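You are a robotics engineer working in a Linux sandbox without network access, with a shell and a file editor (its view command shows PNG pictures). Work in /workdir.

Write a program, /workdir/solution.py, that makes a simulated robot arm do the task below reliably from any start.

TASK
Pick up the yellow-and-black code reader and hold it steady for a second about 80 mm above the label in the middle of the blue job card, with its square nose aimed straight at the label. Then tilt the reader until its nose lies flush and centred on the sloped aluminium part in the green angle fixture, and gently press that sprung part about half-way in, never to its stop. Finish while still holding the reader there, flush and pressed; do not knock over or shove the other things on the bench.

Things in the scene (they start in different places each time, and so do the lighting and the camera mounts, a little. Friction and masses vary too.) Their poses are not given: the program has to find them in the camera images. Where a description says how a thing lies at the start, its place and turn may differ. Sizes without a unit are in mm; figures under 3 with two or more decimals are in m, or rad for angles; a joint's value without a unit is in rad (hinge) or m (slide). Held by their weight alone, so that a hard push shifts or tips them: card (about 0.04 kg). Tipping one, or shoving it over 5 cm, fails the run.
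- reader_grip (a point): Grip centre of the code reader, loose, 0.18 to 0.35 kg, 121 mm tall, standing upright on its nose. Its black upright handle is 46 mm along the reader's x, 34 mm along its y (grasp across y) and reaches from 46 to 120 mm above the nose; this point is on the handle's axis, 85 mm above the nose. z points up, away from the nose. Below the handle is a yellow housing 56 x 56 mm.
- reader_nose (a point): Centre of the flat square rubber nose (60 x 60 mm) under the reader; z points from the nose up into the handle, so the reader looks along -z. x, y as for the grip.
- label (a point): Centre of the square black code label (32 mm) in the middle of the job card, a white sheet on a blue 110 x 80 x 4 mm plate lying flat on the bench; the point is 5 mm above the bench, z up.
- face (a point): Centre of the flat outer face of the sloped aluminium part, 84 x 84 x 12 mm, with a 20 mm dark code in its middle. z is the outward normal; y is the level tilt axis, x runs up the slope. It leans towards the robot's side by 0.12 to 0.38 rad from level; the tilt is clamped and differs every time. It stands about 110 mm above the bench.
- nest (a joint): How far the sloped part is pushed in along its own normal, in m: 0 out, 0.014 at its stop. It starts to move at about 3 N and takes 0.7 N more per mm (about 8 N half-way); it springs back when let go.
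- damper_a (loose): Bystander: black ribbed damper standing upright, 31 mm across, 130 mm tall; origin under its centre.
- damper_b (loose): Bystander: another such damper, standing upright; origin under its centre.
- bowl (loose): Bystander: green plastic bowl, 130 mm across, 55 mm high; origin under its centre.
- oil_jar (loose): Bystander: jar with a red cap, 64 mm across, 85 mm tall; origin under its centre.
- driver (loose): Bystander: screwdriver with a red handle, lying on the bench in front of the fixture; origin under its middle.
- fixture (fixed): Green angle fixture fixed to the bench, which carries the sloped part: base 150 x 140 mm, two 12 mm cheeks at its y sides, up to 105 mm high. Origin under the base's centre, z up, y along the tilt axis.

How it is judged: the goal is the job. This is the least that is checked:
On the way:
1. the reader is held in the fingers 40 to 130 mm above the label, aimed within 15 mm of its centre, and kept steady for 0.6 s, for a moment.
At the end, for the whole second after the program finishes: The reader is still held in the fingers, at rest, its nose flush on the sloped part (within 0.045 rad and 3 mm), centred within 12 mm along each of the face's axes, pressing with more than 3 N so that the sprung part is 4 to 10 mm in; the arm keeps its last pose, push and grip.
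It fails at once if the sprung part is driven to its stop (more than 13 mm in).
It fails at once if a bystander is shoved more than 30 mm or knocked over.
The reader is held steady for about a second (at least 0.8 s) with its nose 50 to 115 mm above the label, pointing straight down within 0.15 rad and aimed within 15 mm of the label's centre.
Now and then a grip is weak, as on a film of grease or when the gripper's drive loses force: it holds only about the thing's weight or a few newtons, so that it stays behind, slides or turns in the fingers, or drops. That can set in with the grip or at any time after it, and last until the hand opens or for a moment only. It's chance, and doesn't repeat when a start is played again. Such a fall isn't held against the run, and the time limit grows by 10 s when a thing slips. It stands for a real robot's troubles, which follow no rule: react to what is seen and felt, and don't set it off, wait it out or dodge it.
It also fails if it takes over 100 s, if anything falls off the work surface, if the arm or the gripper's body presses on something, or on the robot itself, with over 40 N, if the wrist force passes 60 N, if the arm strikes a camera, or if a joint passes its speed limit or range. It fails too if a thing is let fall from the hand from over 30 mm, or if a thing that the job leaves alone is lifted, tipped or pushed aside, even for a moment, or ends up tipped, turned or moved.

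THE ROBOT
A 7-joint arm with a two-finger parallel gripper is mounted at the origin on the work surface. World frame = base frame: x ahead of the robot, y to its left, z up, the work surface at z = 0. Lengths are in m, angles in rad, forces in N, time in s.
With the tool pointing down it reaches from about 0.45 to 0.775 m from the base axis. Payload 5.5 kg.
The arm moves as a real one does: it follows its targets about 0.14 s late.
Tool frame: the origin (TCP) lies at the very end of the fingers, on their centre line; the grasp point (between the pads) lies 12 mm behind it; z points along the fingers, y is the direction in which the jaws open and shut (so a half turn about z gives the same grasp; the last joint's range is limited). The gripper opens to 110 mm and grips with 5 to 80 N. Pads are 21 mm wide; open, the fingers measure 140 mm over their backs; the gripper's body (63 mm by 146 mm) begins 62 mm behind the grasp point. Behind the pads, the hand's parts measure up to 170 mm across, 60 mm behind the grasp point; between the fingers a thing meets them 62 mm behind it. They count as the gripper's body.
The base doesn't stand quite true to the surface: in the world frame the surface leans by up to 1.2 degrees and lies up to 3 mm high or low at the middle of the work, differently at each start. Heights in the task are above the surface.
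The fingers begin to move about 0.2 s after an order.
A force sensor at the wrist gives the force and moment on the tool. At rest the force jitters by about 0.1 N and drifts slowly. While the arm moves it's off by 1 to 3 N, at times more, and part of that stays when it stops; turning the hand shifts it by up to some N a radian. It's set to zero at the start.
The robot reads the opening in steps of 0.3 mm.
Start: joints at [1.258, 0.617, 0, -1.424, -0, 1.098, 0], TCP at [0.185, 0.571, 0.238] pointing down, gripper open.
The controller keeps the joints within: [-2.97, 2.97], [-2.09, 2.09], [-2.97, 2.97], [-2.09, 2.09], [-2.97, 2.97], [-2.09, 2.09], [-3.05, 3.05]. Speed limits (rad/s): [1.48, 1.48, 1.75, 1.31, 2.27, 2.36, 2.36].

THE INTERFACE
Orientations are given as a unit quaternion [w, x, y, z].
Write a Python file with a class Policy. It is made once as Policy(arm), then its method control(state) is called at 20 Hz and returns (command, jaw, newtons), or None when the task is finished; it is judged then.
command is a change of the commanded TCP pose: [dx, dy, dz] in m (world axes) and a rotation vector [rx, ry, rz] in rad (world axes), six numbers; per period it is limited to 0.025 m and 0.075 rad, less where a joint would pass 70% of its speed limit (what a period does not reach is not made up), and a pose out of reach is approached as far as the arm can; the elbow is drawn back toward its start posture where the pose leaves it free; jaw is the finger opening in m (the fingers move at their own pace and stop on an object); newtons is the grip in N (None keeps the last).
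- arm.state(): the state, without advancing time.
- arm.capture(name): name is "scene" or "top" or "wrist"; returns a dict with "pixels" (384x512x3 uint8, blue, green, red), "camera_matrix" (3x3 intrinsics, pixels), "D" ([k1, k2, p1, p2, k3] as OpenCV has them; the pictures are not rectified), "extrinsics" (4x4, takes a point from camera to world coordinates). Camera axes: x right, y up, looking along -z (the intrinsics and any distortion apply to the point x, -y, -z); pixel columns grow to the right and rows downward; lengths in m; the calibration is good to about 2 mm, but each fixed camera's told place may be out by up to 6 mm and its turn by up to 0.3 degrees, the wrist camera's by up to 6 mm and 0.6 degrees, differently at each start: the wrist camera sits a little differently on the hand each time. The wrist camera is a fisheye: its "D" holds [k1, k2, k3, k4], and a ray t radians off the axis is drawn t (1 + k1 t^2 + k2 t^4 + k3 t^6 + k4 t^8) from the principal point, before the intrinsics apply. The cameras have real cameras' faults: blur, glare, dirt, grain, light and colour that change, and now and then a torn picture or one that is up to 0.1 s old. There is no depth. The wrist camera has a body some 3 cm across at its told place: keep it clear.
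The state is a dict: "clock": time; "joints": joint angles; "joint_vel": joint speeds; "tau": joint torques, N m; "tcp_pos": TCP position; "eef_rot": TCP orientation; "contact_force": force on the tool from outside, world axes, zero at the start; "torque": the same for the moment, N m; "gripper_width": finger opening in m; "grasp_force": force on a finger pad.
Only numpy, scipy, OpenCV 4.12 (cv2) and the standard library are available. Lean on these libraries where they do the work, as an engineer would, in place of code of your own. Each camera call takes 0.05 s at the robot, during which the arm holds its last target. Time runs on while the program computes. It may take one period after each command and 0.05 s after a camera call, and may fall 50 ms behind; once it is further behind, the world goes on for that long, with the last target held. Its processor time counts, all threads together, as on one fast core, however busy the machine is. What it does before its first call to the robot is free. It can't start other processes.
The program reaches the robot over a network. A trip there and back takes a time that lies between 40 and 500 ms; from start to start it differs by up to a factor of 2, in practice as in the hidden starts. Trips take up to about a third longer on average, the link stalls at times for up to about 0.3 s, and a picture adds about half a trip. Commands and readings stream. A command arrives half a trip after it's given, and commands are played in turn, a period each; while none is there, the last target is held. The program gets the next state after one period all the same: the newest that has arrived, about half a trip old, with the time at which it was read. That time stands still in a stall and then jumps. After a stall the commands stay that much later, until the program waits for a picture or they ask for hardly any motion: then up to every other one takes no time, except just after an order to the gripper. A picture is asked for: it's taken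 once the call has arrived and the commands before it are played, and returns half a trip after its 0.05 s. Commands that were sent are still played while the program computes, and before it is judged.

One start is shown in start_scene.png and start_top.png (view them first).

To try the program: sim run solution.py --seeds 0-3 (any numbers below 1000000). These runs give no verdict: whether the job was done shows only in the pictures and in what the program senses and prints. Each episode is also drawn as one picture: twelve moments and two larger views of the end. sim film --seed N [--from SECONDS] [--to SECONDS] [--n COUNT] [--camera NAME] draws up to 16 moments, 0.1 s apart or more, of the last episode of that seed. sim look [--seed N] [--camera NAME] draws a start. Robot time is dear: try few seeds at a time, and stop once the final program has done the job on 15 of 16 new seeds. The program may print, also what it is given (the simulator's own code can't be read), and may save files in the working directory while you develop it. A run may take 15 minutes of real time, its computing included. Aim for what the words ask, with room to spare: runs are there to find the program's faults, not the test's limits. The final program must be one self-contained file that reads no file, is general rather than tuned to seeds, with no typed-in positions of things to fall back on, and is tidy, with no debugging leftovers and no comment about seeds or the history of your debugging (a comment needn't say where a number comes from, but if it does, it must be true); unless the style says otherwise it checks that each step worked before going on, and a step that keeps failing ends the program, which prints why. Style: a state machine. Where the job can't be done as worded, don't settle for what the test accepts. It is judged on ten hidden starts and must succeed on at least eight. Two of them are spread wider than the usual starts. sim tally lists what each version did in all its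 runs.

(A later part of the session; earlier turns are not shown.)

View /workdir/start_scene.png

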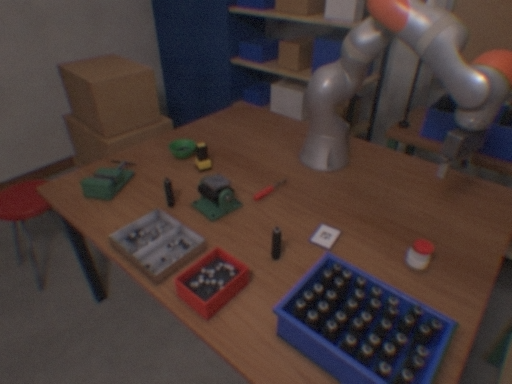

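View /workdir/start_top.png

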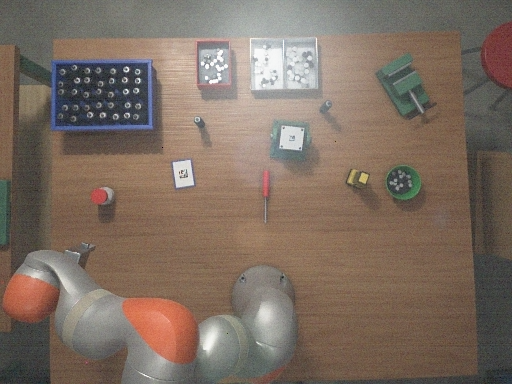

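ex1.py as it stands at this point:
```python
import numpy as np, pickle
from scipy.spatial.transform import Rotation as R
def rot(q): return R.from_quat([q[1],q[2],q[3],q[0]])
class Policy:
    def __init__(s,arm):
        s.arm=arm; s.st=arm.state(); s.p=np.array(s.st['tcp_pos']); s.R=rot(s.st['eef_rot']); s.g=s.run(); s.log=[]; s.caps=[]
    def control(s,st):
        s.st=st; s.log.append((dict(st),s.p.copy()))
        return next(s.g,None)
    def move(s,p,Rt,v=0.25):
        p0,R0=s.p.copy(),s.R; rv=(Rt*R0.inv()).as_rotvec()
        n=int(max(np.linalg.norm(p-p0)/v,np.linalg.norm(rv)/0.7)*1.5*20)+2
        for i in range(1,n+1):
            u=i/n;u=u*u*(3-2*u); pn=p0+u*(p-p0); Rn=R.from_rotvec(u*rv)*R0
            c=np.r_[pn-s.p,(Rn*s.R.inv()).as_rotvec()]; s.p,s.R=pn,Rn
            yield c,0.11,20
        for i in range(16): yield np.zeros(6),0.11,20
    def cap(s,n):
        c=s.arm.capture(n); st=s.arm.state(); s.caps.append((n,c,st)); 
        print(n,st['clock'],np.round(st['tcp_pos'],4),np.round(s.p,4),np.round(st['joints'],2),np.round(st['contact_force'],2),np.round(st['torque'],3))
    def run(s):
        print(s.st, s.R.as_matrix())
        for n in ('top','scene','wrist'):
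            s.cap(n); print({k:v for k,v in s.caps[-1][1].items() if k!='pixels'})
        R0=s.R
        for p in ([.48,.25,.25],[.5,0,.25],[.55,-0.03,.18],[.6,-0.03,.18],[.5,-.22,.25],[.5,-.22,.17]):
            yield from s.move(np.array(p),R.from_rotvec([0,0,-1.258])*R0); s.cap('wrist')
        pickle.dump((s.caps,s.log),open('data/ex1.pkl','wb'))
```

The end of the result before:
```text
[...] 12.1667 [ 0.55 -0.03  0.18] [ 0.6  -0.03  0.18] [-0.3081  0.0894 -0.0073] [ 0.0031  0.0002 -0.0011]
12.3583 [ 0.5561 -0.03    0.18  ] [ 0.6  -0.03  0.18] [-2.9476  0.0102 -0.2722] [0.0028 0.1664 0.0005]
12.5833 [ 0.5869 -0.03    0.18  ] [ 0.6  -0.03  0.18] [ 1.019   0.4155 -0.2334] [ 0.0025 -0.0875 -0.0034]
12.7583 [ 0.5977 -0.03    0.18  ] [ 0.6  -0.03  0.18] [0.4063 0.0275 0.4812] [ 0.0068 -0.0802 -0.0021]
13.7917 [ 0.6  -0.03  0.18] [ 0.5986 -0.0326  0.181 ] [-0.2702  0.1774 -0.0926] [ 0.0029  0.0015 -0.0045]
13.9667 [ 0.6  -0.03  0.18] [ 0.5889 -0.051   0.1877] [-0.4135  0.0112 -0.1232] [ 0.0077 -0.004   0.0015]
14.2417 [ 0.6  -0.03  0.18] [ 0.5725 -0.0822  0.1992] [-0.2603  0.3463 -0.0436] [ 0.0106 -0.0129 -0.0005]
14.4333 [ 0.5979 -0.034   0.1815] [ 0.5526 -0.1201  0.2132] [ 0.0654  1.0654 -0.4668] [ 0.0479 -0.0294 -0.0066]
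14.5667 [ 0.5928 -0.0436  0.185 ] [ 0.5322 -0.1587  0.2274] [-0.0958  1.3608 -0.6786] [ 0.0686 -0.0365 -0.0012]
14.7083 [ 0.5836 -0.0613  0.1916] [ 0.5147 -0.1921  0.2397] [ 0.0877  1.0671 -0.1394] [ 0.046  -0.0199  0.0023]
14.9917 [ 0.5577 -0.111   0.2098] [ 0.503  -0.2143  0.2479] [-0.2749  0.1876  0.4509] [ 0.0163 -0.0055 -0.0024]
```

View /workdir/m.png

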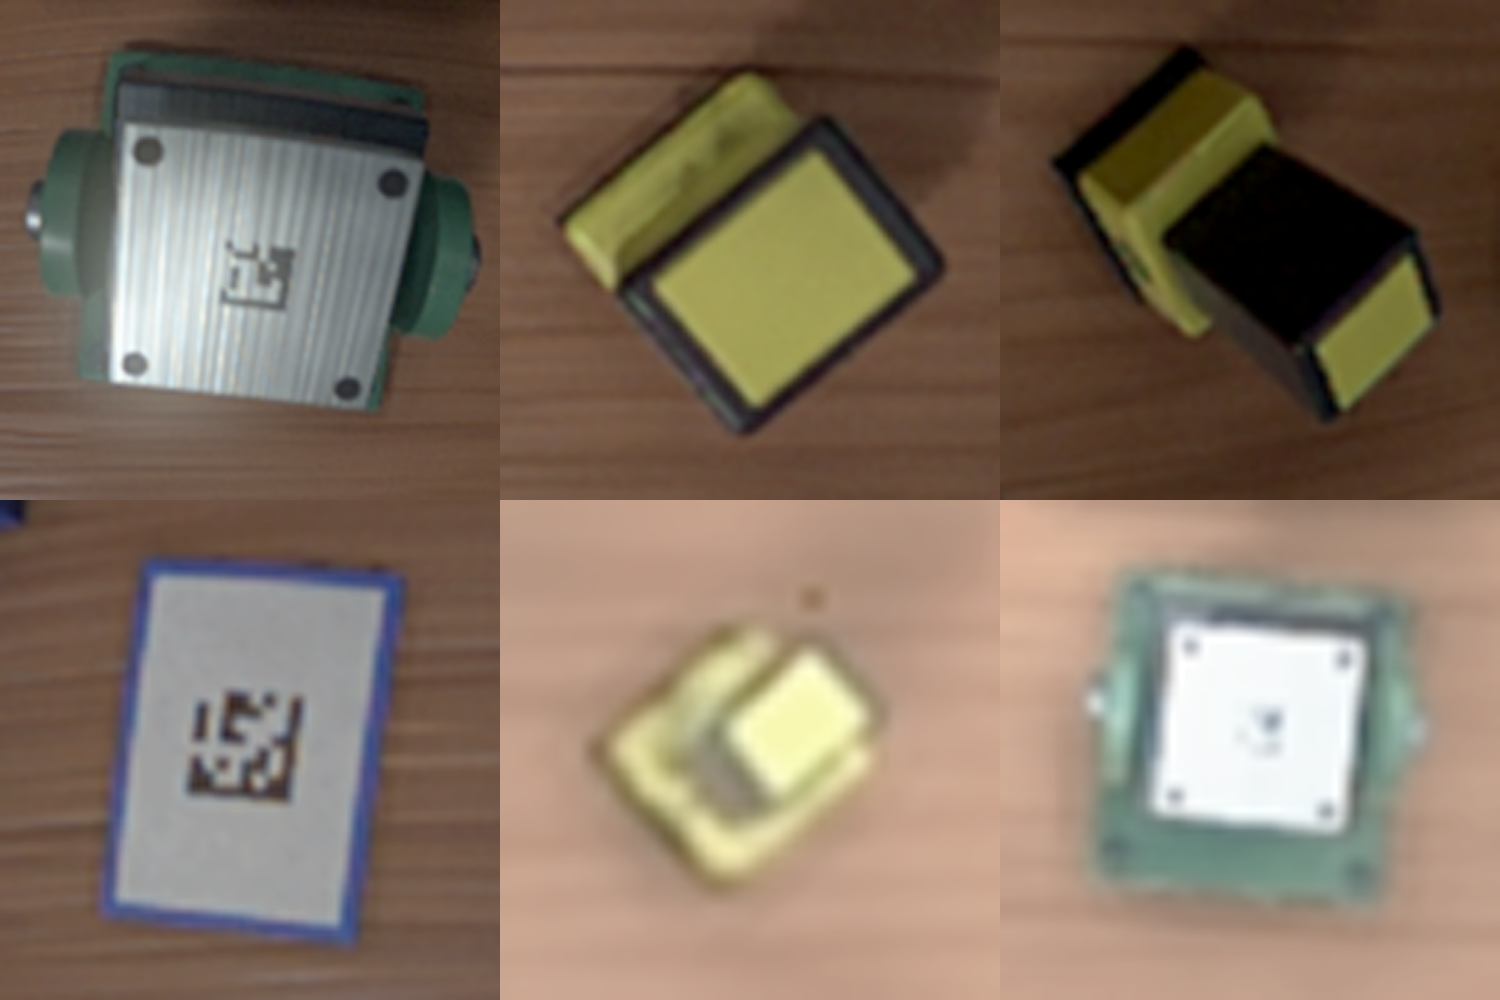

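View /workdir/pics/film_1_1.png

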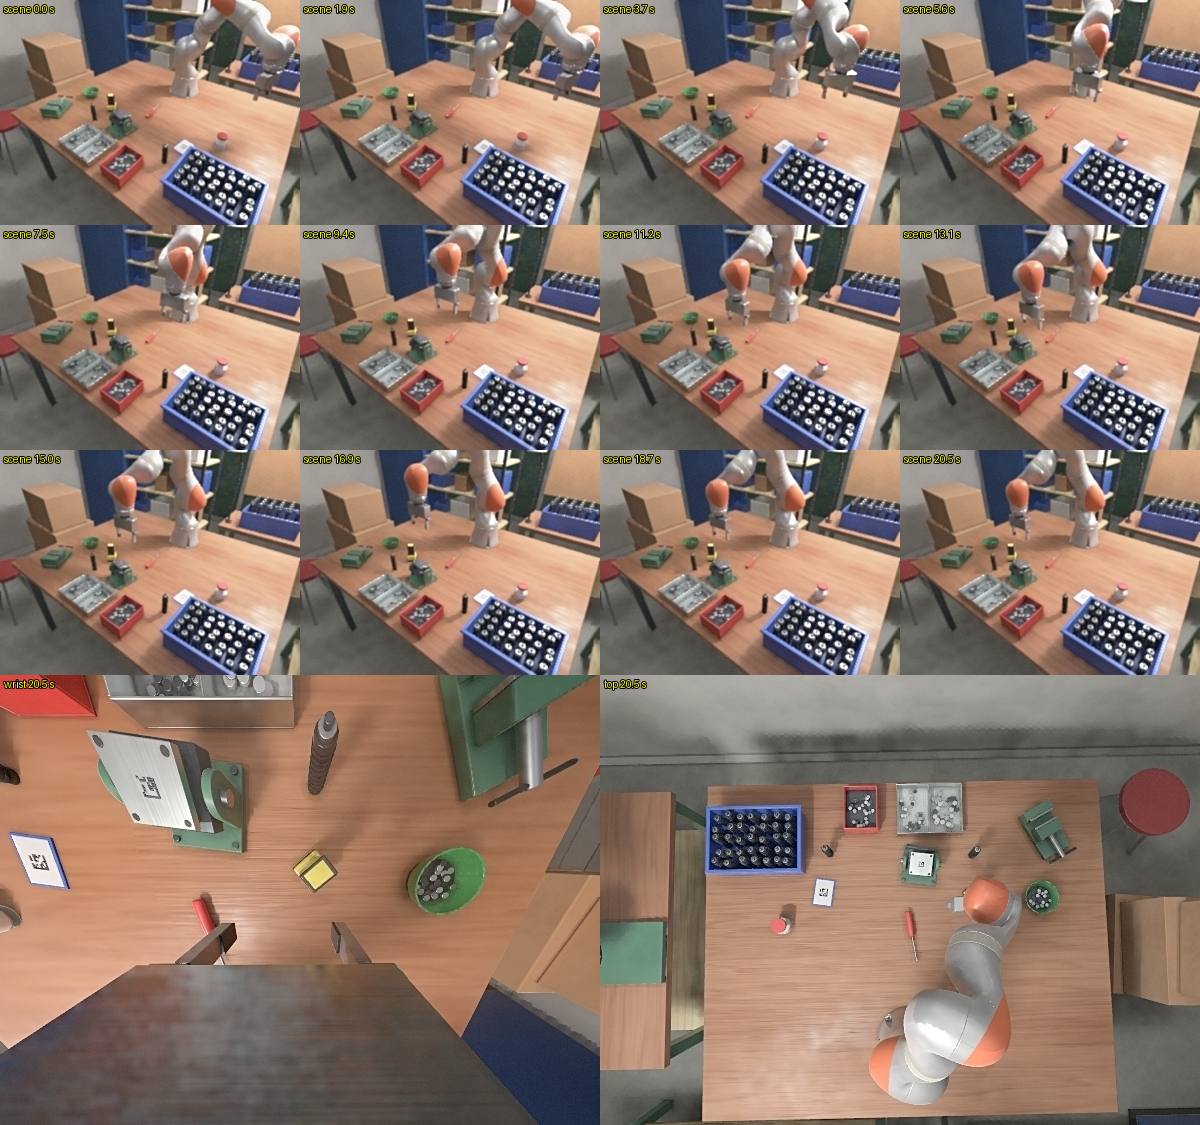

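```bash
cd /workdir; mkdir -p tops; for s in $(seq 100 139); do f=$(sim look --seed $s --camera top | awk '{print $2}'); mv $f tops/$s.png; done; for i in 1 2 3 4 5 6; do cp pics/look_$i.png tops/00$i.png; done; cp start_top.png tops/000.png; python3 -c "
import cv2,numpy as np,glob
I=[cv2.imread(f)[60:240,110:430] for f in sorted(glob.glob('tops/1*.png'))]
cv2.imwrite('m.png',np.vstack([np.hstack(I[i:i+5]) for i in range(0,40,5)]))"; sim tally
```

View /workdir/m.png

```text
version 1, ex1.py: 1 runs, on seeds 1; peak wrist force 3 N, highest fall 0 mm, largest shift of a thing to be left alone 0 mm
The program as it stands hasn't run.
```

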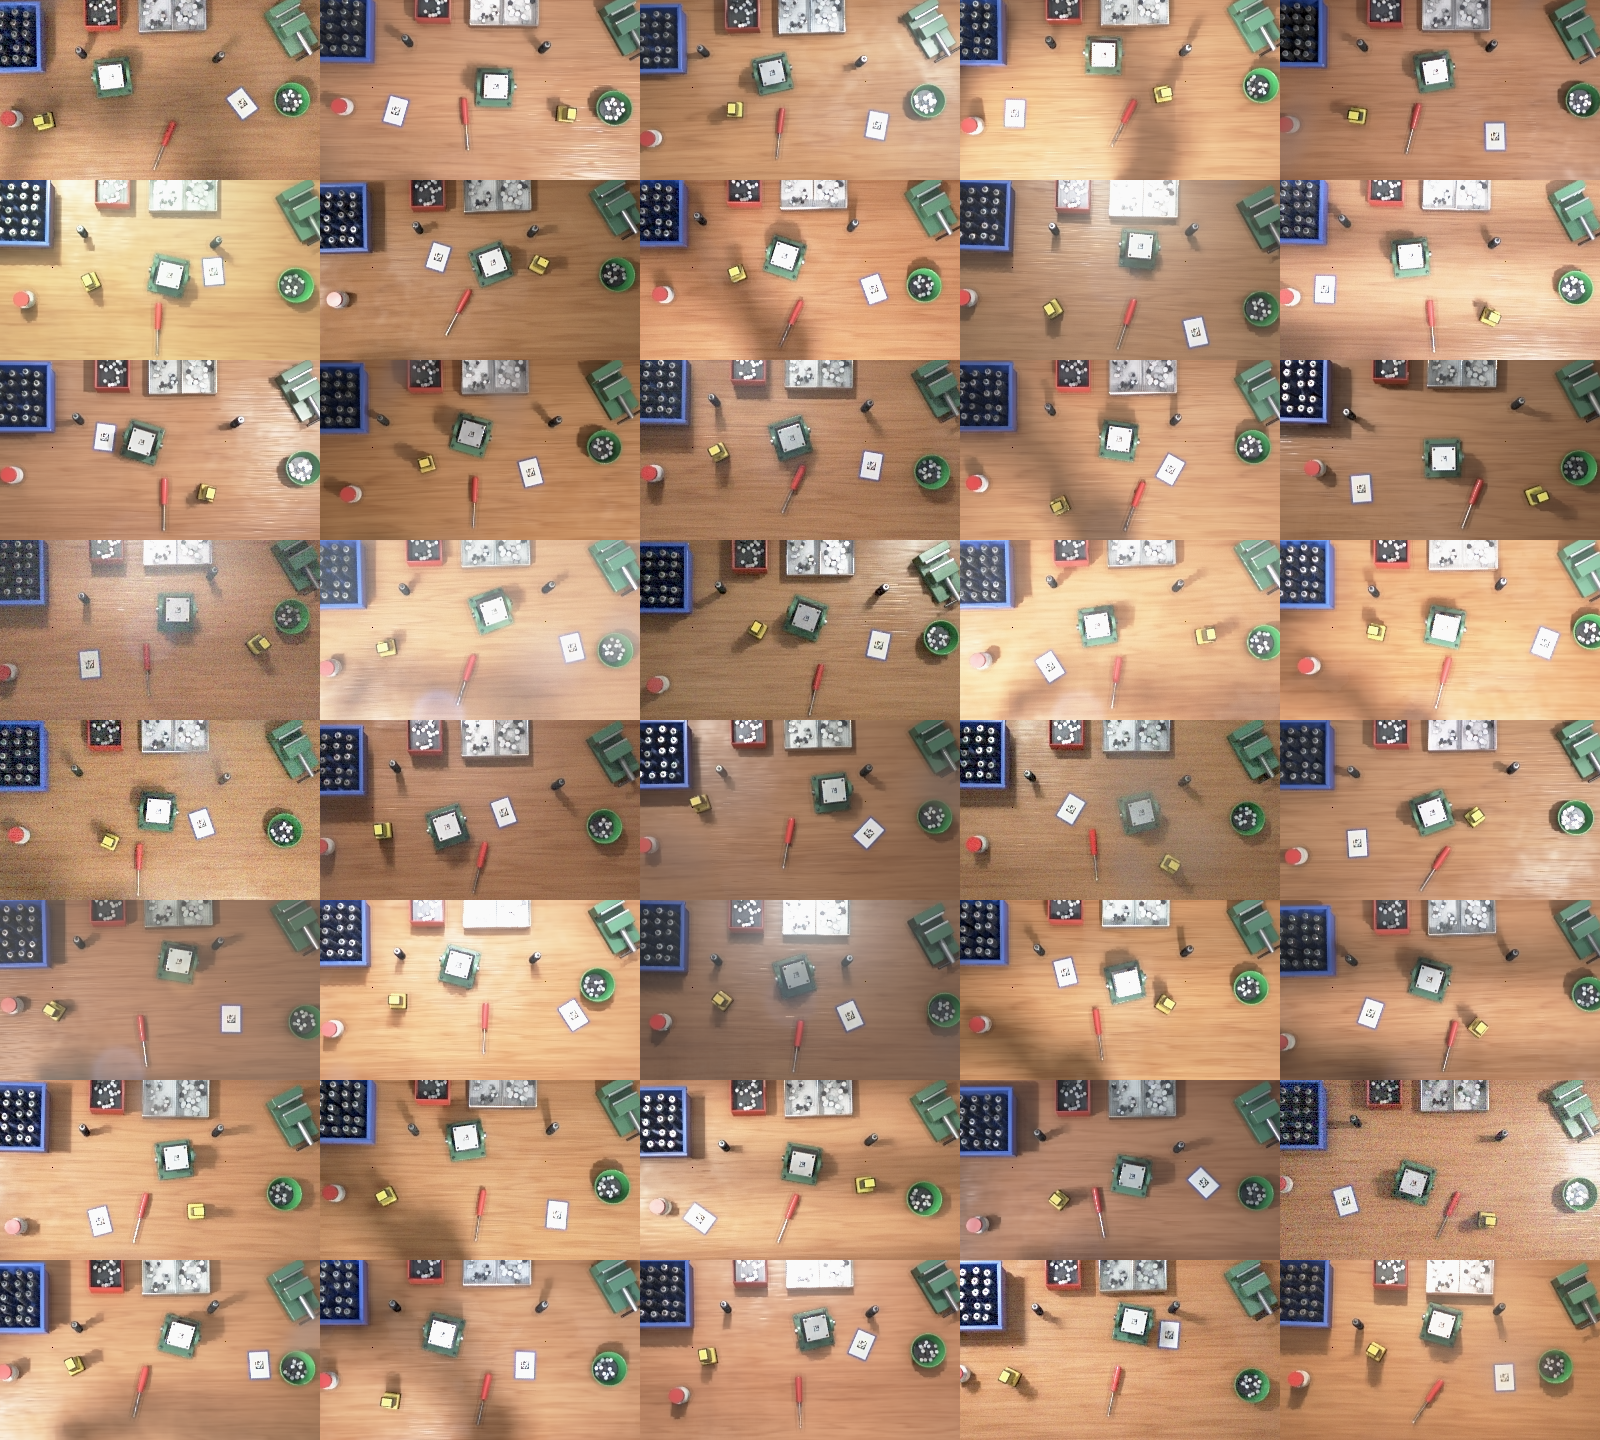

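```bash
cd /workdir; cat > p1.py <<'E'
"""Pick up the code reader, hold it over the job card's label, then press it on the sloped part.

The top camera finds the things roughly. Wrist pictures from several sides then fix their poses
and the wrist camera's mount in one least-squares fit. The press is led by the wrist force, and
the nose is levelled on the face by the wrist moment. Policy is the state machine.
"""
import cv2
import numpy as np
from scipy import ndimage
from scipy.optimize import least_squares
from scipy.spatial.transform import Rotation

cv2.setNumThreads(1)

# Things (m).
READER_HEIGHT = 0.121
HANDLE = (0.046, 0.034)
CAP = (0.038, 0.026)            # yellow patch on top of the handle
CARD = (0.110, 0.080)
SHEET = (0.102, 0.072)
LABEL_HEIGHT = 0.005
FACE = (0.084, 0.084)
SCREWS = (0.068, 0.068)         # spacing of the screws in the face's corners
FACE_HEIGHT = 0.110
FACE_TILT = 0.25                # middle of the range
CORNERS = np.array([[1, 1], [-1, 1], [-1, -1], [1, -1]]) / 2
UP = np.array([0.0, 0.0, 1.0])


# ---------------------------------------------------------------- geometry

def pose(position=(0, 0, 0), rotation=Rotation.identity()):
    matrix = np.eye(4)
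    matrix[:3, :3], matrix[:3, 3] = rotation.as_matrix(), position
    return matrix


def turn(axes, angles):
    return Rotation.from_euler(axes, angles)


def rotation_of(frame):
    return Rotation.from_matrix(frame[:3, :3])


def yaw_of(frame):
    return np.arctan2(frame[1, 0], frame[0, 0])


def transform(frame, points):
    """Takes points, or points of the frame's xy plane, out of the frame."""
    points = np.asarray(points, float)
    return points @ frame[:3, :points.shape[-1]].T + frame[:3, 3]


def nearest_angle(angle, wanted, period):
    return angle + period * np.round((wanted - angle) / period)


class Picture:
    """A camera picture with its calibration; `frame` is the camera's pose in OpenCV's axes."""

    def __init__(self, shot):
        self.pixels = shot["pixels"]
        self.matrix = np.asarray(shot["camera_matrix"], float)
        self.distortion = np.asarray(shot["D"], float)
        self.frame = np.asarray(shot["extrinsics"], float) @ np.diag([1.0, -1.0, -1.0, 1.0])

    def project(self, points, frame=None):
        local = transform(np.linalg.inv(self.frame if frame is None else frame), points)
        local[:, 2] = np.maximum(local[:, 2], 1e-3)
        model = cv2.fisheye if self.distortion.size == 4 else cv2
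        zero = np.zeros(3)
        return model.projectPoints(local[None], zero, zero, self.matrix, self.distortion)[0].reshape(-1, 2)


class Patch:
    """A picture redrawn to scale on the xy plane of a frame, x along the columns."""

    def __init__(self, picture, plane, half_size, step, camera=None):
        self.plane, self.step = plane, step
        self.middle = np.round(np.broadcast_to(half_size, 2) / step).astype(int)
        size = 2 * self.middle + 1
        build = (cv2.fisheye if picture.distortion.size == 4 else cv2).initUndistortRectifyMap
        to_camera = np.linalg.inv(picture.frame if camera is None else camera) @ plane
        to_plane = np.array([[step, 0, -step * self.middle[0]], [0, step, -step * self.middle[1]], [0, 0, 1]])
        rays = to_camera[:3, [0, 1, 3]] @ to_plane
        self.maps = build(picture.matrix, picture.distortion, np.linalg.inv(rays), np.eye(3),
                          tuple(map(int, size)), cv2.CV_32FC1)
        self.image = cv2.remap(picture.pixels, *self.maps, cv2.INTER_CUBIC,
                               borderMode=cv2.BORDER_REPLICATE).astype(np.float32)

    def metres(self, cells):
        return (np.asarray(cells) - self.middle) * self.step

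    def sample(self, layer, points):
        cells = np.asarray(points) / self.step + self.middle
        return ndimage.map_coordinates(layer, [cells[..., 1], cells[..., 0]], order=1, mode="nearest")

    def source_pixels(self, points):
        return np.stack([self.sample(layer, points) for layer in self.maps], axis=-1)


# ---------------------------------------------------------------- finding things

WOOD, WHITE, BLACK = (80, 115, 165), (215, 215, 215), (30, 30, 30)
BLUE, GREEN, YELLOW = (170, 105, 95), (85, 110, 65), (70, 190, 195)

# Looks are rectangles (x, y, length, width, colour), painted in turn; the first is the ground.
CARD_LOOK = [(0, 0, 0.13, 0.13, WOOD), (0, 0, *CARD, BLUE), (0, 0, *SHEET, WHITE),
             (0, 0, 0.032, 0.032, (130, 130, 130))]
FIXTURE_LOOK = [(0, 0, 0.18, 0.18, WOOD), (0, 0, 0.14, 0.135, GREEN), (0, 0, 0.098, 0.098, (60, 60, 50)),
                (0, 0, *FACE, WHITE), (0, 0, 0.02, 0.02, (160, 160, 160))]
FACE_LOOK = [(0, 0, 0.104, 0.104, (60, 70, 50)), (0, 0, *FACE, WHITE), (0, 0, 0.02, 0.02, (150, 150, 150))] + [
    (x, y, 0.008, 0.008, BLACK) for x, y in CORNERS * SCREWS]
CAP_LOOK = [(0, 0, 0.054, 0.054, (50, 80, 100)), (0, 0, *HANDLE, BLACK), (0, 0, *CAP, YELLOW)]


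def grey(image):
    return image.mean(axis=-1)


def yellowness(image):
    blue, green, red = np.moveaxis(image, -1, 0)
    return np.minimum(red, green) - blue - np.abs(red - green)


def opponent(image):
    """Brightness and two boosted colour differences."""
    return cv2.transform(image, np.array([[0.33, 0.33, 0.33], [0, -1.5, 1.5], [1.0, -0.5, -0.5]]))


def paint(look, step, angle):
    fine = 4
    cells = 2 * int(look[0][2] / step / 2) + 1
    canvas = np.full((cells * fine, cells * fine, 3), look[0][4], np.uint8)
    spin = pose(rotation=turn("z", angle))
    for x, y, length, width, colour in look[1:]:
        outline = transform(spin, CORNERS * (length, width) + (x, y))[:, :2] / step * fine + (cells * fine - 1) / 2
        cv2.fillConvexPoly(canvas, np.round(outline).astype(np.int32), colour)
    return cv2.resize(canvas, (cells, cells), interpolation=cv2.INTER_AREA).astype(np.float32)


def peaks(score, spacing, count):
    """The (column, row) of the highest peaks, best first."""
    rows, columns = np.nonzero(score == ndimage.maximum_filter(score, spacing))
    best = np.argsort(-score[rows, columns])[:count]
    return list(zip(columns[best], rows[best]))


def match(patch, look, angles, count=1):
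    """The best places of a look in a patch, as (score, pose)."""
    image = opponent(cv2.GaussianBlur(patch.image, (0, 0), 0.7))
    templates = [opponent(cv2.GaussianBlur(paint(look, patch.step, a), (0, 0), 0.8)) for a in angles]
    scores = np.array([cv2.matchTemplate(image, t, cv2.TM_CCOEFF_NORMED) for t in templates])
    score, margin = scores.max(axis=0), len(templates[0]) // 2
    return [(score[row, column],
             patch.plane @ pose([*patch.metres([column + margin, row + margin]), 0],
                                turn("z", angles[scores[:, row, column].argmax()])))
            for column, row in peaks(score, 2 * margin, count)]


def rough_poses(picture, kind, count=3):
    """Likely poses of a thing anywhere within the arm's reach, best first."""
    height = {"card": LABEL_HEIGHT, "face": FACE_HEIGHT, "reader": 0.6 * READER_HEIGHT}[kind]
    patch = Patch(picture, pose([0.55, 0, height]), (0.33, 0.58), 0.004)
    if kind == "card":
        return match(patch, CARD_LOOK, np.arange(0, np.pi, np.pi / 15), count)
    if kind == "face":
        found = match(patch, FIXTURE_LOOK, np.arange(-np.pi / 4, np.pi / 4, np.pi / 20), count)
        return [(score, frame @ pose(rotation=turn("y", -FACE_TILT))) for score, frame in found]
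    yellow = yellowness(cv2.GaussianBlur(patch.image, (0, 0), 1.0))
    ground = cv2.medianBlur(np.clip(yellow + 128, 0, 255).astype(np.uint8), 41) - 128.0
    score = cv2.GaussianBlur(np.maximum(yellow - np.maximum(ground, 0), 0), (0, 0), 4)
    return [(score[row, column], pose([*transform(patch.plane, patch.metres([column, row]))[:2], READER_HEIGHT]))
            for column, row in peaks(score, 20, count)]


def rectangle_corners(patch, layer, size, reach):
    """Corners of the rectangle, bright in `layer`, that lies about the patch's middle; or None."""
    corners, offsets = CORNERS * size, np.arange(-reach, reach, patch.step / 2)
    lines = []
    for start, end in zip(corners, np.roll(corners, -1, axis=0)):
        outward = (start + end) / np.linalg.norm(start + end)
        along = np.linspace(start, end, 25)[3:-3]
        profiles = patch.sample(layer, along[:, None] + offsets[:, None] * outward)
        fall = -ndimage.gaussian_filter(profiles, (0.7, 2.5), order=(0, 1), mode="nearest")
        weight = np.maximum(fall - 0.6 * fall.max(axis=1, keepdims=True), 0) + 1e-9
        edge = along + (weight @ offsets / weight.sum(axis=1))[:, None] * outward
        dx, dy, x, y = cv2.fitLine((edge / patch.step).astype(np.float32), cv2.DIST_HUBER, 0.5, 0.01, 0.001).ravel()
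        line = np.array([-dy, dx, (dy * x - dx * y) * patch.step], float)
        if np.median(np.abs(edge @ line[:2] + line[2])) > patch.step:
            return None
        lines.append(line)
    crossings = np.cross(np.roll(lines, 1, axis=0), lines)
    found = crossings[:, :2] / crossings[:, 2:]
    return found if np.abs(found - corners).max() < 1.5 * reach else None


def screw_centres(patch):
    """Centres of the four dark screws of the face that lies about the patch's middle; or None."""
    level = cv2.GaussianBlur(grey(patch.image), (0, 0), 0.0006 / patch.step)
    disc = cv2.getStructuringElement(cv2.MORPH_ELLIPSE, (int(0.012 / patch.step) | 1,) * 2)
    dark = 1 - level / np.maximum(cv2.morphologyEx(level, cv2.MORPH_CLOSE, disc), 1)
    smooth = cv2.GaussianBlur(dark, (0, 0), 0.002 / patch.step)
    cells = patch.metres(np.moveaxis(np.indices(dark.shape)[::-1], 0, -1))
    centres = []
    for expected in CORNERS * SCREWS:
        near = np.linalg.norm(cells - expected, axis=-1) < 0.006
        centre = cells[near][smooth[near].argmax()]
        for _ in range(3):
            near = np.linalg.norm(cells - centre, axis=-1) < 0.0055
            depth = np.percentile(dark[near], 85)
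            if depth < 0.06:
                return None
            centre = np.average(cells[near], axis=0, weights=np.clip(dark[near] / depth - 0.35, 0, 0.4))
        centres.append(centre)
    return np.array(centres)


MARKS = {"card": SHEET, "face": SCREWS, "reader": CAP}


def find_marks(picture, camera, kind, guess, known):
    """Looks for a thing near `guess`; returns its pose and the pixels of its four marks, or None."""
    look, step, span = {"card": (CARD_LOOK, 0.002, np.pi / 2), "face": (FACE_LOOK, 0.0015, 0.3),
                        "reader": (CAP_LOOK, 0.001, np.pi / 2)}[kind]
    span, reach = (0.1, 0.02) if known else (span, 0.045)
    wide = Patch(picture, guess, look[0][2] / 2 + reach, step, camera)
    score, frame = match(wide, look, np.arange(-span, span + 0.01, 0.07))[0]
    if score < 0.55:
        return None
    patch = Patch(picture, frame, np.array(MARKS[kind]) / 2 + 0.02, step / 3, camera)
    if kind == "face":
        marks = screw_centres(patch)
    elif kind == "card":
        marks = rectangle_corners(patch, patch.image[..., 1:].mean(axis=-1), SHEET, 0.005)
    else:
        marks = rectangle_corners(patch, patch.image[..., 1:].mean(axis=-1), CAP, 0.0035)
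    return None if marks is None else (frame, patch.source_pixels(marks))
E
cat > t1.py <<'E'
from p1 import *
import pickle,glob,time
c,l=pickle.load(open('data/ex1.pkl','rb'))
out=[]
for f in sorted(glob.glob('tops/*.png')):
    sh=dict(c[0][1]);sh['pixels']=cv2.imread(f);P=Picture(sh);im=sh['pixels'].copy();s=f;t=time.time()
    for k,col in (('card',(255,0,0)),('face',(0,0,255)),('reader',(255,0,255))):
        r=rough_poses(P,k); s+=f' {k} {r[0][0]:.2f} {r[1][0]:.2f} ({r[0][1][0,3]:.2f},{r[0][1][1,3]:.2f},{yaw_of(r[0][1]):.2f})'
        cv2.circle(im,tuple(P.project(r[0][1][None,:3,3])[0].astype(int)),6,col,2)
    print(s,round(time.time()-t,2)); out.append(im[60:240,110:430])
cv2.imwrite('m.png',np.vstack([np.hstack(out[i:i+5]) for i in range(2,47,5)]))
P=Picture(c[0][1]); G={k:rough_poses(P,k)[0][1] for k in MARKS}
for n,sh,st in c[3:]:
    W=Picture(sh)
    for k in G:
        t=time.time();r=find_marks(W,None,k,G[k],False)
        print(k,None if r is None else (r[0][:3,3].round(4),round(yaw_of(r[0]),2),r[1].round(1).ravel()),round(time.time()-t,3))
E
python3 t1.py
```

View /workdir/m.png

```text
tops/000.png card 0.89 0.43 (0.49,0.32,0.21) face 0.76 0.52 (0.60,-0.10,-0.16) reader 25.05 5.73 (0.45,-0.36,0.00) 0.17
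tops/001.png card 0.93 0.41 (0.57,0.34,2.93) face 0.90 0.46 (0.65,-0.04,-0.16) reader 49.11 5.93 (0.55,-0.26,0.00) 0.16
tops/002.png card 0.93 0.44 (0.49,-0.19,2.51) face 0.88 0.49 (0.65,-0.05,-0.16) reader 48.91 8.41 (0.57,0.31,0.00) 0.16
tops/003.png card 0.95 0.41 (0.52,0.19,2.93) face 0.88 0.49 (0.60,-0.03,-0.16) reader 44.71 6.11 (0.53,-0.27,0.00) 0.16
tops/004.png card 0.94 0.49 (0.41,-0.18,0.00) face 0.87 0.46 (0.61,0.00,0.00) reader 32.54 6.38 (0.59,0.34,0.00) 0.15
tops/005.png card 0.89 0.53 (0.47,0.28,2.93) face 0.87 0.46 (0.67,0.03,0.00) reader 39.57 4.48 (0.49,-0.30,0.00) 0.15
tops/006.png card 0.94 0.47 (0.50,-0.37,2.93) face 0.81 0.40 (0.49,-0.08,-0.31) reader 47.47 6.39 (0.45,0.38,0.00) 0.15
tops/100.png card 0.94 0.42 (0.51,-0.34,0.63) face 0.84 0.53 (0.61,0.16,0.16) reader 57.61 8.22 (0.45,0.43,0.00) 0.15
tops/101.png card 0.94 0.48 (0.50,0.31,2.93) face 0.86 0.50 (0.57,-0.08,0.00) reader 41.76 6.48 (0.47,-0.36,0.00) 0.15
tops/102.png card 0.95 0.59 (0.43,-0.32,2.93) face 0.87 0.59 (0.63,0.08,0.16) reader 50.60 4.18 (0.50,0.22,0.00) 0.15
tops/103.png card 0.93 0.58 (0.49,0.39,0.00) face 0.86 0.43 (0.69,0.04,0.00) reader 52.51 10.13 (0.55,-0.19,0.00) 0.15
tops/104.png card 0.96 0.45 (0.39,-0.24,0.00) face 0.87 0.50 (0.63,-0.00,0.16) reader 54.09 3.88 (0.47,0.30,0.00) 0.15
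tops/105.png card 0.91 0.61 (0.56,-0.24,0.00) face 0.86 0.46 (0.54,-0.05,-0.31) reader 30.02 21.10 (0.53,0.24,0.00) 0.15
tops/106.png card 0.93 0.49 (0.63,0.14,2.72) face 0.88 0.51 (0.59,-0.07,0.31) reader 43.91 5.48 (0.59,-0.25,0.00) 0.15
tops/107.png card 0.94 0.49 (0.49,-0.31,0.42) face 0.91 0.46 (0.61,0.04,-0.31) reader 52.77 6.30 (0.56,0.22,0.00) 0.15
tops/108.png card 0.93 0.48 (0.32,-0.31,0.21) face 0.74 0.54 (0.65,-0.10,-0.16) reader 51.10 4.82 (0.43,0.24,0.00) 0.15
tops/109.png card 0.95 0.57 (0.51,0.43,0.00) face 0.79 0.47 (0.61,0.09,0.16) reader 45.69 7.90 (0.38,-0.21,0.00) 0.15
tops/110.png card 0.86 0.44 (0.63,0.20,2.93) face 0.89 0.38 (0.59,0.05,-0.31) reader 39.40 4.35 (0.40,-0.20,0.00) 0.15
tops/111.png card 0.94 0.38 (0.48,-0.22,0.21) face 0.90 0.51 (0.62,0.01,-0.31) reader 37.98 6.18 (0.52,0.18,0.00) 0.15
tops/112.png card 0.94 0.44 (0.51,-0.30,2.93) face 0.85 0.52 (0.61,0.01,0.31) reader 40.92 8.29 (0.57,0.30,0.00) 0.15
tops/113.png card 0.94 0.53 (0.49,-0.22,2.51) face 0.89 0.48 (0.60,-0.02,-0.16) reader 32.19 6.65 (0.36,0.22,0.00) 0.15
tops/114.png card 0.92 0.47 (0.43,0.29,0.00) face 0.86 0.54 (0.53,-0.03,0.00) reader 49.28 4.59 (0.39,-0.39,0.00) 0.15
tops/115.png card 0.92 0.44 (0.44,0.25,0.00) face 0.76 0.52 (0.63,-0.08,0.00) reader 30.41 5.60 (0.51,-0.41,0.00) 0.15
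tops/116.png card 0.94 0.48 (0.49,-0.38,0.21) face 0.84 0.49 (0.63,-0.07,0.31) reader 32.61 7.18 (0.50,0.34,0.00) 0.16
tops/117.png card 0.93 0.39 (0.51,-0.33,2.93) face 0.83 0.53 (0.61,-0.04,-0.31) reader 48.78 7.64 (0.57,0.14,0.00) 0.16
tops/118.png card 0.92 0.57 (0.43,0.25,0.63) face 0.88 0.41 (0.58,0.06,0.16) reader 34.48 12.44 (0.53,-0.33,0.00) 0.16
tops/119.png card 0.94 0.56 (0.51,-0.43,2.72) face 0.85 0.47 (0.57,-0.04,-0.16) reader 53.03 11.33 (0.56,0.22,0.00) 0.15
tops/120.png card 0.94 0.41 (0.51,-0.19,0.21) face 0.87 0.50 (0.56,-0.01,-0.16) reader 58.86 7.03 (0.45,0.17,0.00) 0.15
tops/121.png card 0.91 0.44 (0.56,-0.12,0.42) face 0.86 0.52 (0.51,0.10,0.31) reader 49.56 4.38 (0.50,0.36,0.00) 0.16
tops/122.png card 0.92 0.49 (0.47,-0.29,2.30) face 0.84 0.49 (0.63,-0.14,0.16) reader 26.80 4.34 (0.61,0.37,0.00) 0.15
tops/123.png card 0.93 0.56 (0.58,0.17,2.51) face 0.84 0.51 (0.55,-0.10,0.16) reader 32.09 6.07 (0.36,-0.21,0.00) 0.15
tops/124.png card 0.94 0.63 (0.45,0.30,0.00) face 0.90 0.57 (0.55,0.01,0.31) reader 57.44 5.80 (0.54,-0.16,0.00) 0.15
tops/125.png card 0.93 0.46 (0.45,-0.30,0.00) face 0.86 0.54 (0.67,-0.09,-0.16) reader 35.71 9.29 (0.50,0.39,0.00) 0.15
tops/126.png card 0.88 0.59 (0.47,-0.38,0.63) face 0.76 0.34 (0.66,0.06,-0.31) reader 35.16 8.94 (0.54,0.30,0.00) 0.15
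tops/127.png card 0.90 0.42 (0.47,-0.22,0.42) face 0.76 0.52 (0.62,-0.00,0.31) reader 24.98 4.23 (0.54,0.28,0.00) 0.15
tops/128.png card 0.95 0.50 (0.65,0.19,0.21) face 0.82 0.45 (0.59,-0.04,0.16) reader 47.17 13.95 (0.51,-0.20,0.00) 0.15
tops/129.png card 0.94 0.45 (0.49,0.25,2.72) face 0.85 0.47 (0.61,0.02,-0.31) reader 44.14 5.62 (0.42,-0.17,0.00) 0.15
tops/130.png card 0.94 0.51 (0.38,0.22,0.21) face 0.87 0.45 (0.61,-0.08,0.16) reader 64.49 6.25 (0.41,-0.16,0.00) 0.15
tops/131.png card 0.94 0.50 (0.39,-0.32,2.93) face 0.86 0.48 (0.68,0.03,0.16) reader 59.31 12.07 (0.47,0.34,0.00) 0.16
tops/132.png card 0.93 0.57 (0.39,0.37,0.84) face 0.87 0.46 (0.59,-0.03,-0.16) reader 59.74 8.35 (0.51,-0.28,0.00) 0.15
tops/133.png card 0.93 0.46 (0.51,-0.35,0.84) face 0.89 0.52 (0.54,-0.06,-0.16) reader 43.50 2.89 (0.46,0.22,0.00) 0.15
tops/134.png card 0.95 0.41 (0.46,0.35,0.21) face 0.90 0.50 (0.52,0.08,-0.31) reader 37.99 3.79 (0.38,-0.20,0.00) 0.15
tops/135.png card 0.95 0.52 (0.51,-0.41,0.00) face 0.89 0.47 (0.61,-0.10,-0.31) reader 47.41 5.98 (0.51,0.31,0.00) 0.15
tops/136.png card 0.96 0.61 (0.51,-0.20,0.00) face 0.87 0.48 (0.63,0.12,-0.31) reader 45.30 5.73 (0.38,0.32,0.00) 0.15
tops/137.png card 0.94 0.50 (0.59,-0.27,2.72) face 0.82 0.46 (0.64,-0.08,0.16) reader 43.95 5.11 (0.55,0.34,0.00) 0.15
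tops/138.png card 0.87 0.43 (0.63,-0.22,2.93) face 0.85 0.40 (0.66,-0.07,-0.16) reader 42.97 8.44 (0.48,0.41,0.00) 0.15
tops/139.png card 0.95 0.44 (0.46,-0.28,0.00) face 0.87 0.51 (0.66,-0.03,-0.31) reader 49.40 11.45 (0.57,0.23,0.00) 0.15
card (array([0.5695, 0.3332, 0.005 ]), np.float64(2.97), array([209.1, 154. , 217.5,  93.3, 176.1,  90.4, 168.7, 149.4],
      dtype=float32)) 0.105
face (array([ 0.6605, -0.0496,  0.1119]), np.float64(-0.11), array([433.3,  51.5, 424.7,  92.3, 452.4, 106.3, 461.1,  69.1],
      dtype=float32)) 0.037
reader None 0.135
card (array([0.5675, 0.3336, 0.005 ]), np.float64(2.97), array([ 88.7, 172. ,  90.3, 120.7,  66.6, 121. ,  65.2, 169. ],
      dtype=float32)) 0.103
face (array([ 0.6588, -0.0508,  0.1115]), np.float64(-0.11), array([259.2,  29.4, 252.4,  83.7, 309. ,  92.3, 318. ,  39.3],
      dtype=float32)) 0.035
reader (array([ 0.555, -0.257,  0.121]), np.float64(-0.87), array([431. , 142.9, 417.1, 156.8, 424. , 172.2, 437.7, 157.6],
      dtype=float32)) 0.133
card (array([0.5675, 0.3336, 0.005 ]), np.float64(2.97), array([ 61. , 207.9,  58.6, 153.1,  36.4, 151.9,  39.6, 202.2],
      dtype=float32)) 0.106
face (array([ 0.6588, -0.0508,  0.1115]), np.float64(-0.11), array([225.6,  49.3, 219.6, 124.6, 294.8, 133.6, 308. ,  60. ],
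      dtype=float32)) 0.036
reader (array([ 0.556, -0.259,  0.121]), np.float64(-0.87), array([445.9, 190. , 428.1, 209.7, 434.1, 225.4, 451.1, 206.6],
      dtype=float32)) 0.134
card (array([0.5675, 0.3336, 0.005 ]), np.float64(2.97), array([ 67.3, 232.7,  61.9, 181.2,  39.8, 177.5,  45.3, 225.9],
      dtype=float32)) 0.103
face (array([ 0.6588, -0.0508,  0.1115]), np.float64(-0.11), array([225.4, 106.5, 220.9, 178.9, 293.2, 187.3, 308.8, 117.4],
      dtype=float32)) 0.035
reader (array([ 0.556, -0.259,  0.121]), np.float64(-0.87), array([436.9, 230.8, 418.1, 249.4, 423.5, 262.3, 441.5, 244.5],
      dtype=float32)) 0.132
card (array([0.5675, 0.3336, 0.005 ]), np.float64(2.97), array([ 29.9, 177.9,  29.1, 136.7,  15.6, 136.8,  16.5, 175.4],
      dtype=float32)) 0.102
face (array([ 0.6574, -0.0506,  0.1111]), np.float64(-0.11), array([ 91.5,  55.6,  93.4, 102.3, 132.9,  99.9, 132.7,  49. ],
      dtype=float32)) 0.034
reader (array([ 0.555, -0.26 ,  0.121]), np.float64(-0.87), array([279.5, 128.9, 256.1, 147.9, 270.9, 165.9, 294.1, 146.8],
      dtype=float32)) 0.13
card None 0.104
face (array([ 0.6574, -0.0506,  0.1111]), np.float64(-0.11), array([ 53. ,  43.4,  55.5, 100.2,  97.8,  94.7,  97.5,  29.6],
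      dtype=float32)) 0.035
reader (array([ 0.555, -0.26 ,  0.121]), np.float64(-0.87), array([291.2, 129.9, 258.1, 157. , 279.1, 181.7, 311.4, 155.4],
      dtype=float32)) 0.131
```

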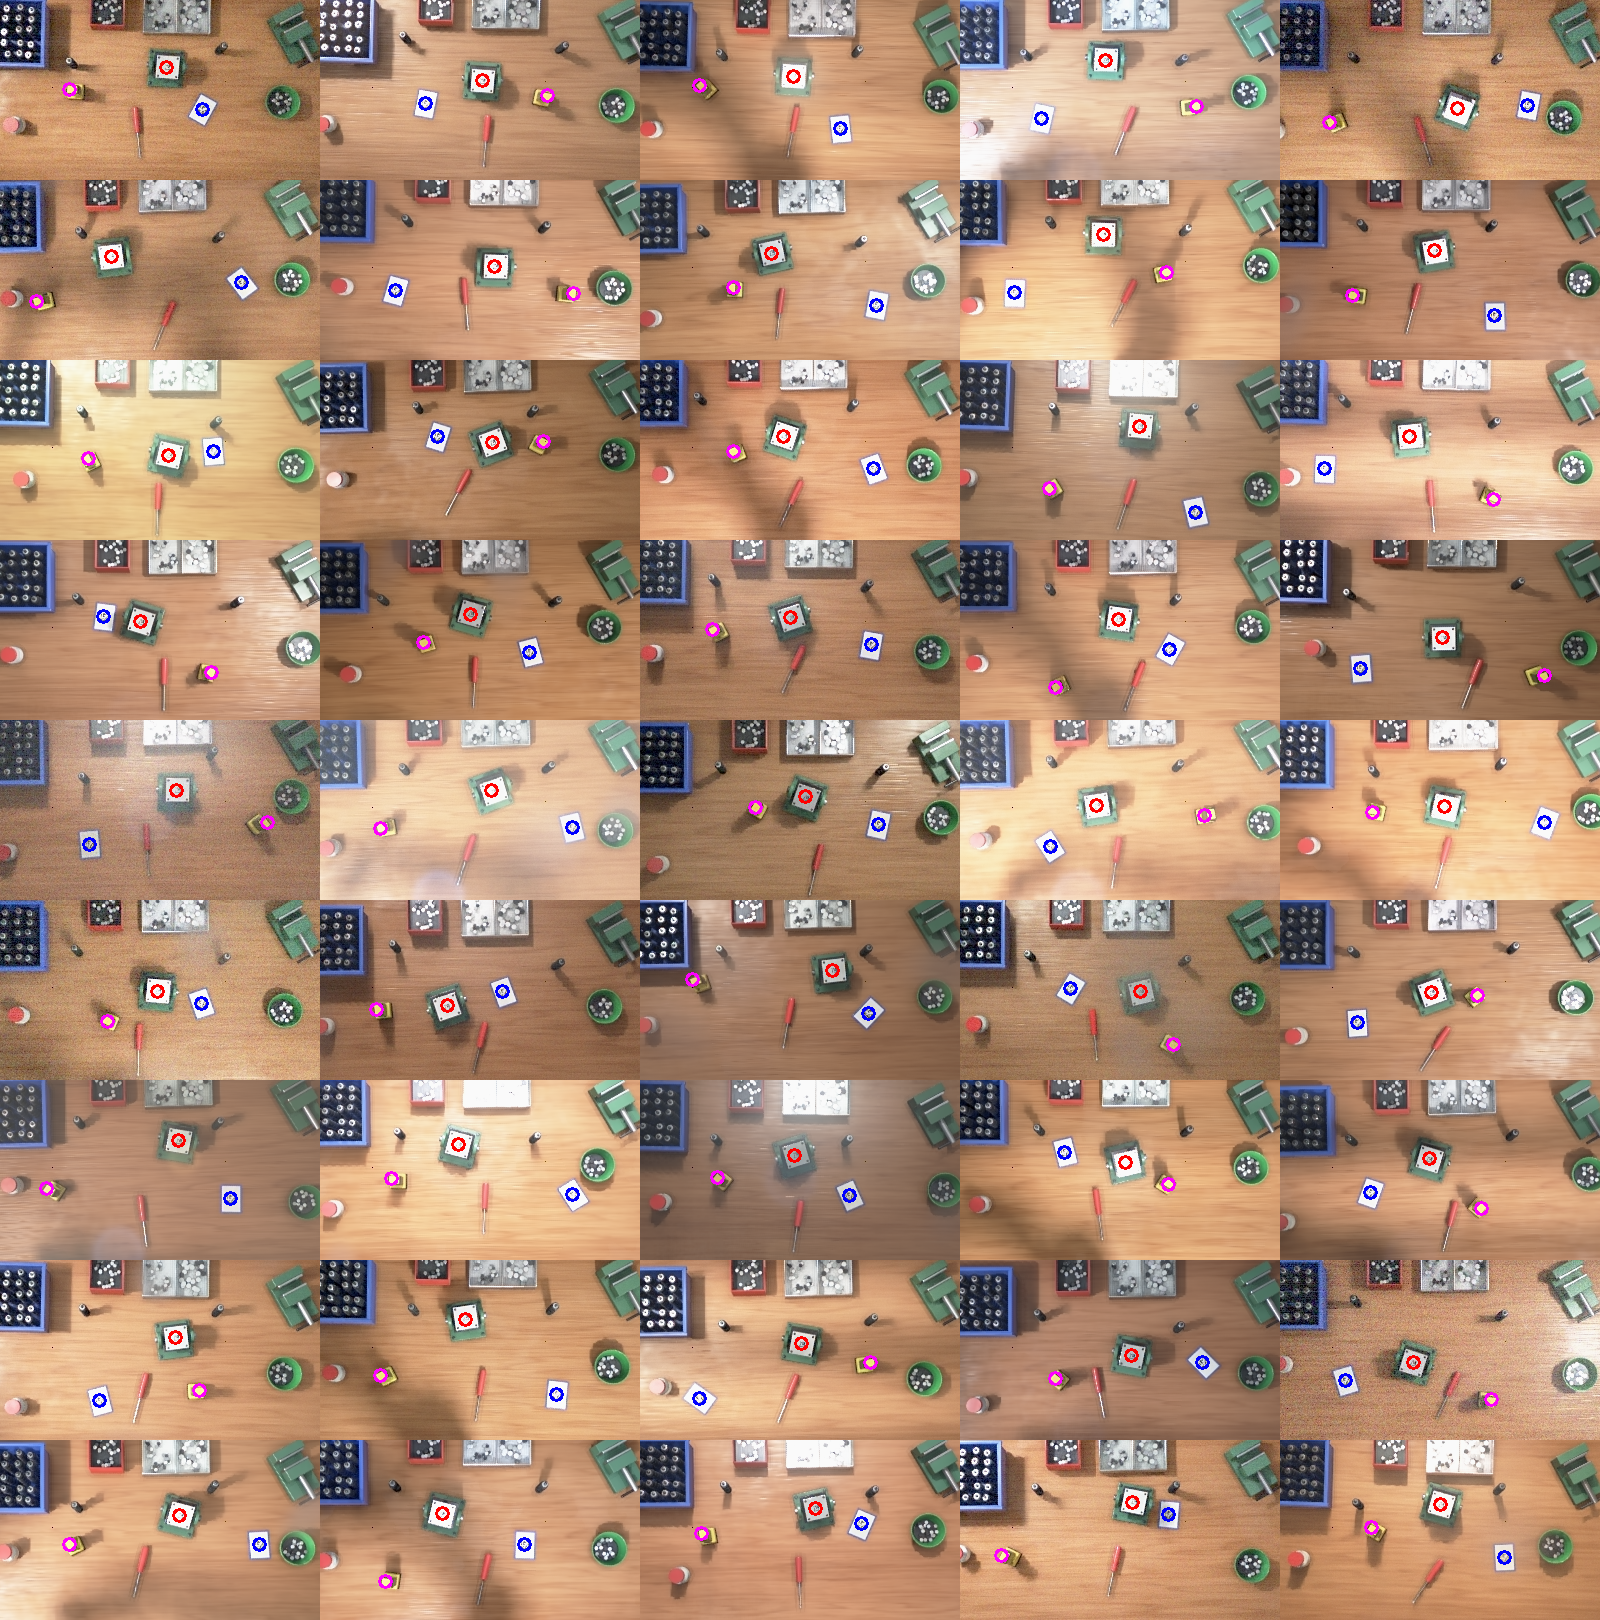

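```bash
cd /workdir; cat > p2.py <<'E'


class Survey:
    """Poses of the things, fitted with the bench's lean and the camera mount to all sightings."""

    # Expected error of the mount (place, turn), the bench (height, lean) and the marks' sizes.
    SPREAD = np.array([0.003] * 3 + [0.006] * 3 + [0.002, 0.012, 0.012] + [0.001] * 6)
    BENCH_MIDDLE = (0.55, 0.0)
    PIXEL_NOISE = 0.3

    def __init__(self):
        self.shared = np.zeros(len(self.SPREAD))
        self.things = {}        # kind: x, y, yaw, and for the face its height and tilt
        self.sightings = []     # kind, picture, pixels

    def camera(self, picture):
        return picture.frame @ pose(self.shared[:3], Rotation.from_rotvec(self.shared[3:6]))

    def bench(self):
        return pose([*self.BENCH_MIDDLE, self.shared[6]], Rotation.from_rotvec([*self.shared[7:9], 0]))

    def frame(self, kind):
        x, y, yaw, *slope = self.things[kind]
        height, tilt = slope or ({"card": LABEL_HEIGHT, "reader": READER_HEIGHT}[kind], 0.0)
        return self.bench() @ pose([x, y, height], turn("ZY", [yaw, -tilt]))

    def count(self, kind):
        return sum(sighting[0] == kind for sighting in self.sightings)

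    def forget(self, kind):
        self.things.pop(kind, None)
        self.sightings = [sighting for sighting in self.sightings if sighting[0] != kind]

    def observe(self, picture, kind, guess):
        """Adds a sighting of the thing if the picture shows it, and fits again."""
        known = kind in self.things
        found = find_marks(picture, self.camera(picture), kind, self.frame(kind) if known else guess, known)
        if found is None:
            return
        if not known:
            frame = np.linalg.inv(self.bench()) @ found[0]
            slope = [FACE_HEIGHT, FACE_TILT] if kind == "face" else []
            self.things[kind] = np.array([*frame[:2, 3], yaw_of(frame), *slope])
        self.sightings.append((kind, picture, found[1]))
        self.fit()

    def misfits(self):
        """Pixel errors, a row for each sighting."""
        sizes = dict(zip(MARKS, self.shared[9:].reshape(-1, 2) + list(MARKS.values())))
        marks = {kind: transform(self.frame(kind), CORNERS * sizes[kind]) for kind in self.things}
        return np.array([(picture.project(marks[kind], self.camera(picture)) - pixels).ravel()
                         for kind, picture, pixels in self.sightings])

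    def fit(self):
        """Fits everything, and drops sightings that disagree with the rest."""
        kinds = list(self.things)
        parts = [self.shared, *self.things.values()]
        splits = np.cumsum([len(part) for part in parts])[:-1]

        def residuals(values):
            self.shared, *things = np.split(values.copy(), splits)
            self.things = dict(zip(kinds, things))
            errors = self.misfits().ravel() / self.PIXEL_NOISE
            return np.r_[errors / (1 + (errors / 3) ** 2) ** 0.25, self.shared / self.SPREAD]

        residuals(least_squares(residuals, np.concatenate(parts), x_scale=0.01, ftol=1e-3, max_nfev=10).x)
        errors = np.sqrt(np.mean(self.misfits() ** 2, axis=1))
        if errors.max() > 1.2:
            kind = self.sightings.pop(errors.argmax())[0]
            if not self.count(kind):
                self.forget(kind)
            if self.sightings:
                self.fit()
E
cat p1.py p2.py > pp.py; cat > t2.py <<'E'
from pp import *
import pickle,glob,time
np.set_printoptions(precision=4,suppress=True,linewidth=150)
c,l=pickle.load(open('data/ex1.pkl','rb'))
P=Picture(c[0][1]); G={k:rough_poses(P,k)[0][1] for k in MARKS}
S=Survey()
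for n,sh,st in c[3:]:
    W=Picture(sh)
    for k in G:
        if abs(W.frame[1,3]-G[k][1,3])>0.4: continue
        t=time.time();S.observe(W,k,G[k]);print(k,round(time.time()-t,2),S.things.get(k))
print(S.shared);print([s[0] for s in S.sightings]);print(S.misfits().round(2))
E
python3 t2.py
```

```text
card 0.12 [0.0193 0.3352 2.9921]
face 0.06 [ 0.1095 -0.0546 -0.1221  0.1121  0.304 ]
card 0.03 [0.0198 0.3314 2.9894]
face 0.04 [ 0.1079 -0.0538 -0.1194  0.1144  0.3109]
reader 0.17 [ 0.0039 -0.2637 -0.8707]
card 0.03 [0.0201 0.3313 2.9905]
face 0.04 [ 0.1075 -0.0532 -0.1179  0.1173  0.3201]
reader 0.04 [ 0.0037 -0.2616 -0.8622]
card 0.04 [0.0203 0.331  2.9915]
face 0.05 [ 0.1073 -0.0537 -0.1193  0.1155  0.3217]
reader 0.04 [ 0.0038 -0.2613 -0.861 ]
face 0.05 [ 0.1074 -0.0538 -0.1193  0.1153  0.3214]
reader 0.04 [ 0.0035 -0.2613 -0.866 ]
face 0.05 [ 0.1071 -0.0537 -0.1194  0.1155  0.3223]
reader 0.05 [ 0.0035 -0.2611 -0.8669]
[-0.      0.0001 -0.0003  0.0032  0.0044  0.0047 -0.0001 -0.0021  0.015  -0.0017 -0.0014 -0.     -0.0001 -0.0038  0.0002]
['card', 'face', 'card', 'face', 'reader', 'card', 'face', 'reader', 'card', 'face', 'reader', 'face', 'reader', 'face', 'reader']
[[ 0.11  0.05  0.15  0.01 -0.19 -0.01 -0.15  0.06]
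 [-0.02 -0.09 -0.    0.04  0.03  0.    0.07 -0.13]
 [-0.12  0.01  0.16 -0.02  0.01  0.06  0.04  0.13]
 [ 0.09 -0.05  0.04  0.01  0.04 -0.01  0.04 -0.06]
 [ 0.1  -0.06  0.27  0.16  0.09 -0.17 -0.16  0.2 ]
 [ 0.16 -0.07 -0.25  0.07  0.11 -0.28  0.1   0.1 ]
 [ 0.04  0.07 -0.12 -0.09  0.   -0.02  0.03 -0.05]
 [ 0.04  0.26  0.02 -0.34 -0.09 -0.22  0.04  0.14]
 [ 0.04  0.12 -0.14  0.01 -0.   -0.16 -0.01 -0.15]
 [ 0.07  0.17 -0.11 -0.   -0.04 -0.02 -0.13  0.07]
 [ 0.08 -0.06 -0.02 -0.05 -0.26 -0.03 -0.15 -0.04]
 [ 0.02  0.07 -0.01  0.01  0.01  0.11  0.04 -0.02]
 [-0.26  0.12 -0.15  0.26  0.02 -0.    0.06 -0.04]
 [ 0.01 -0.07 -0.    0.05  0.07 -0.04  0.01 -0.06]
 [ 0.14 -0.24 -0.09  0.11 -0.08  0.24  0.29 -0.26]]
```

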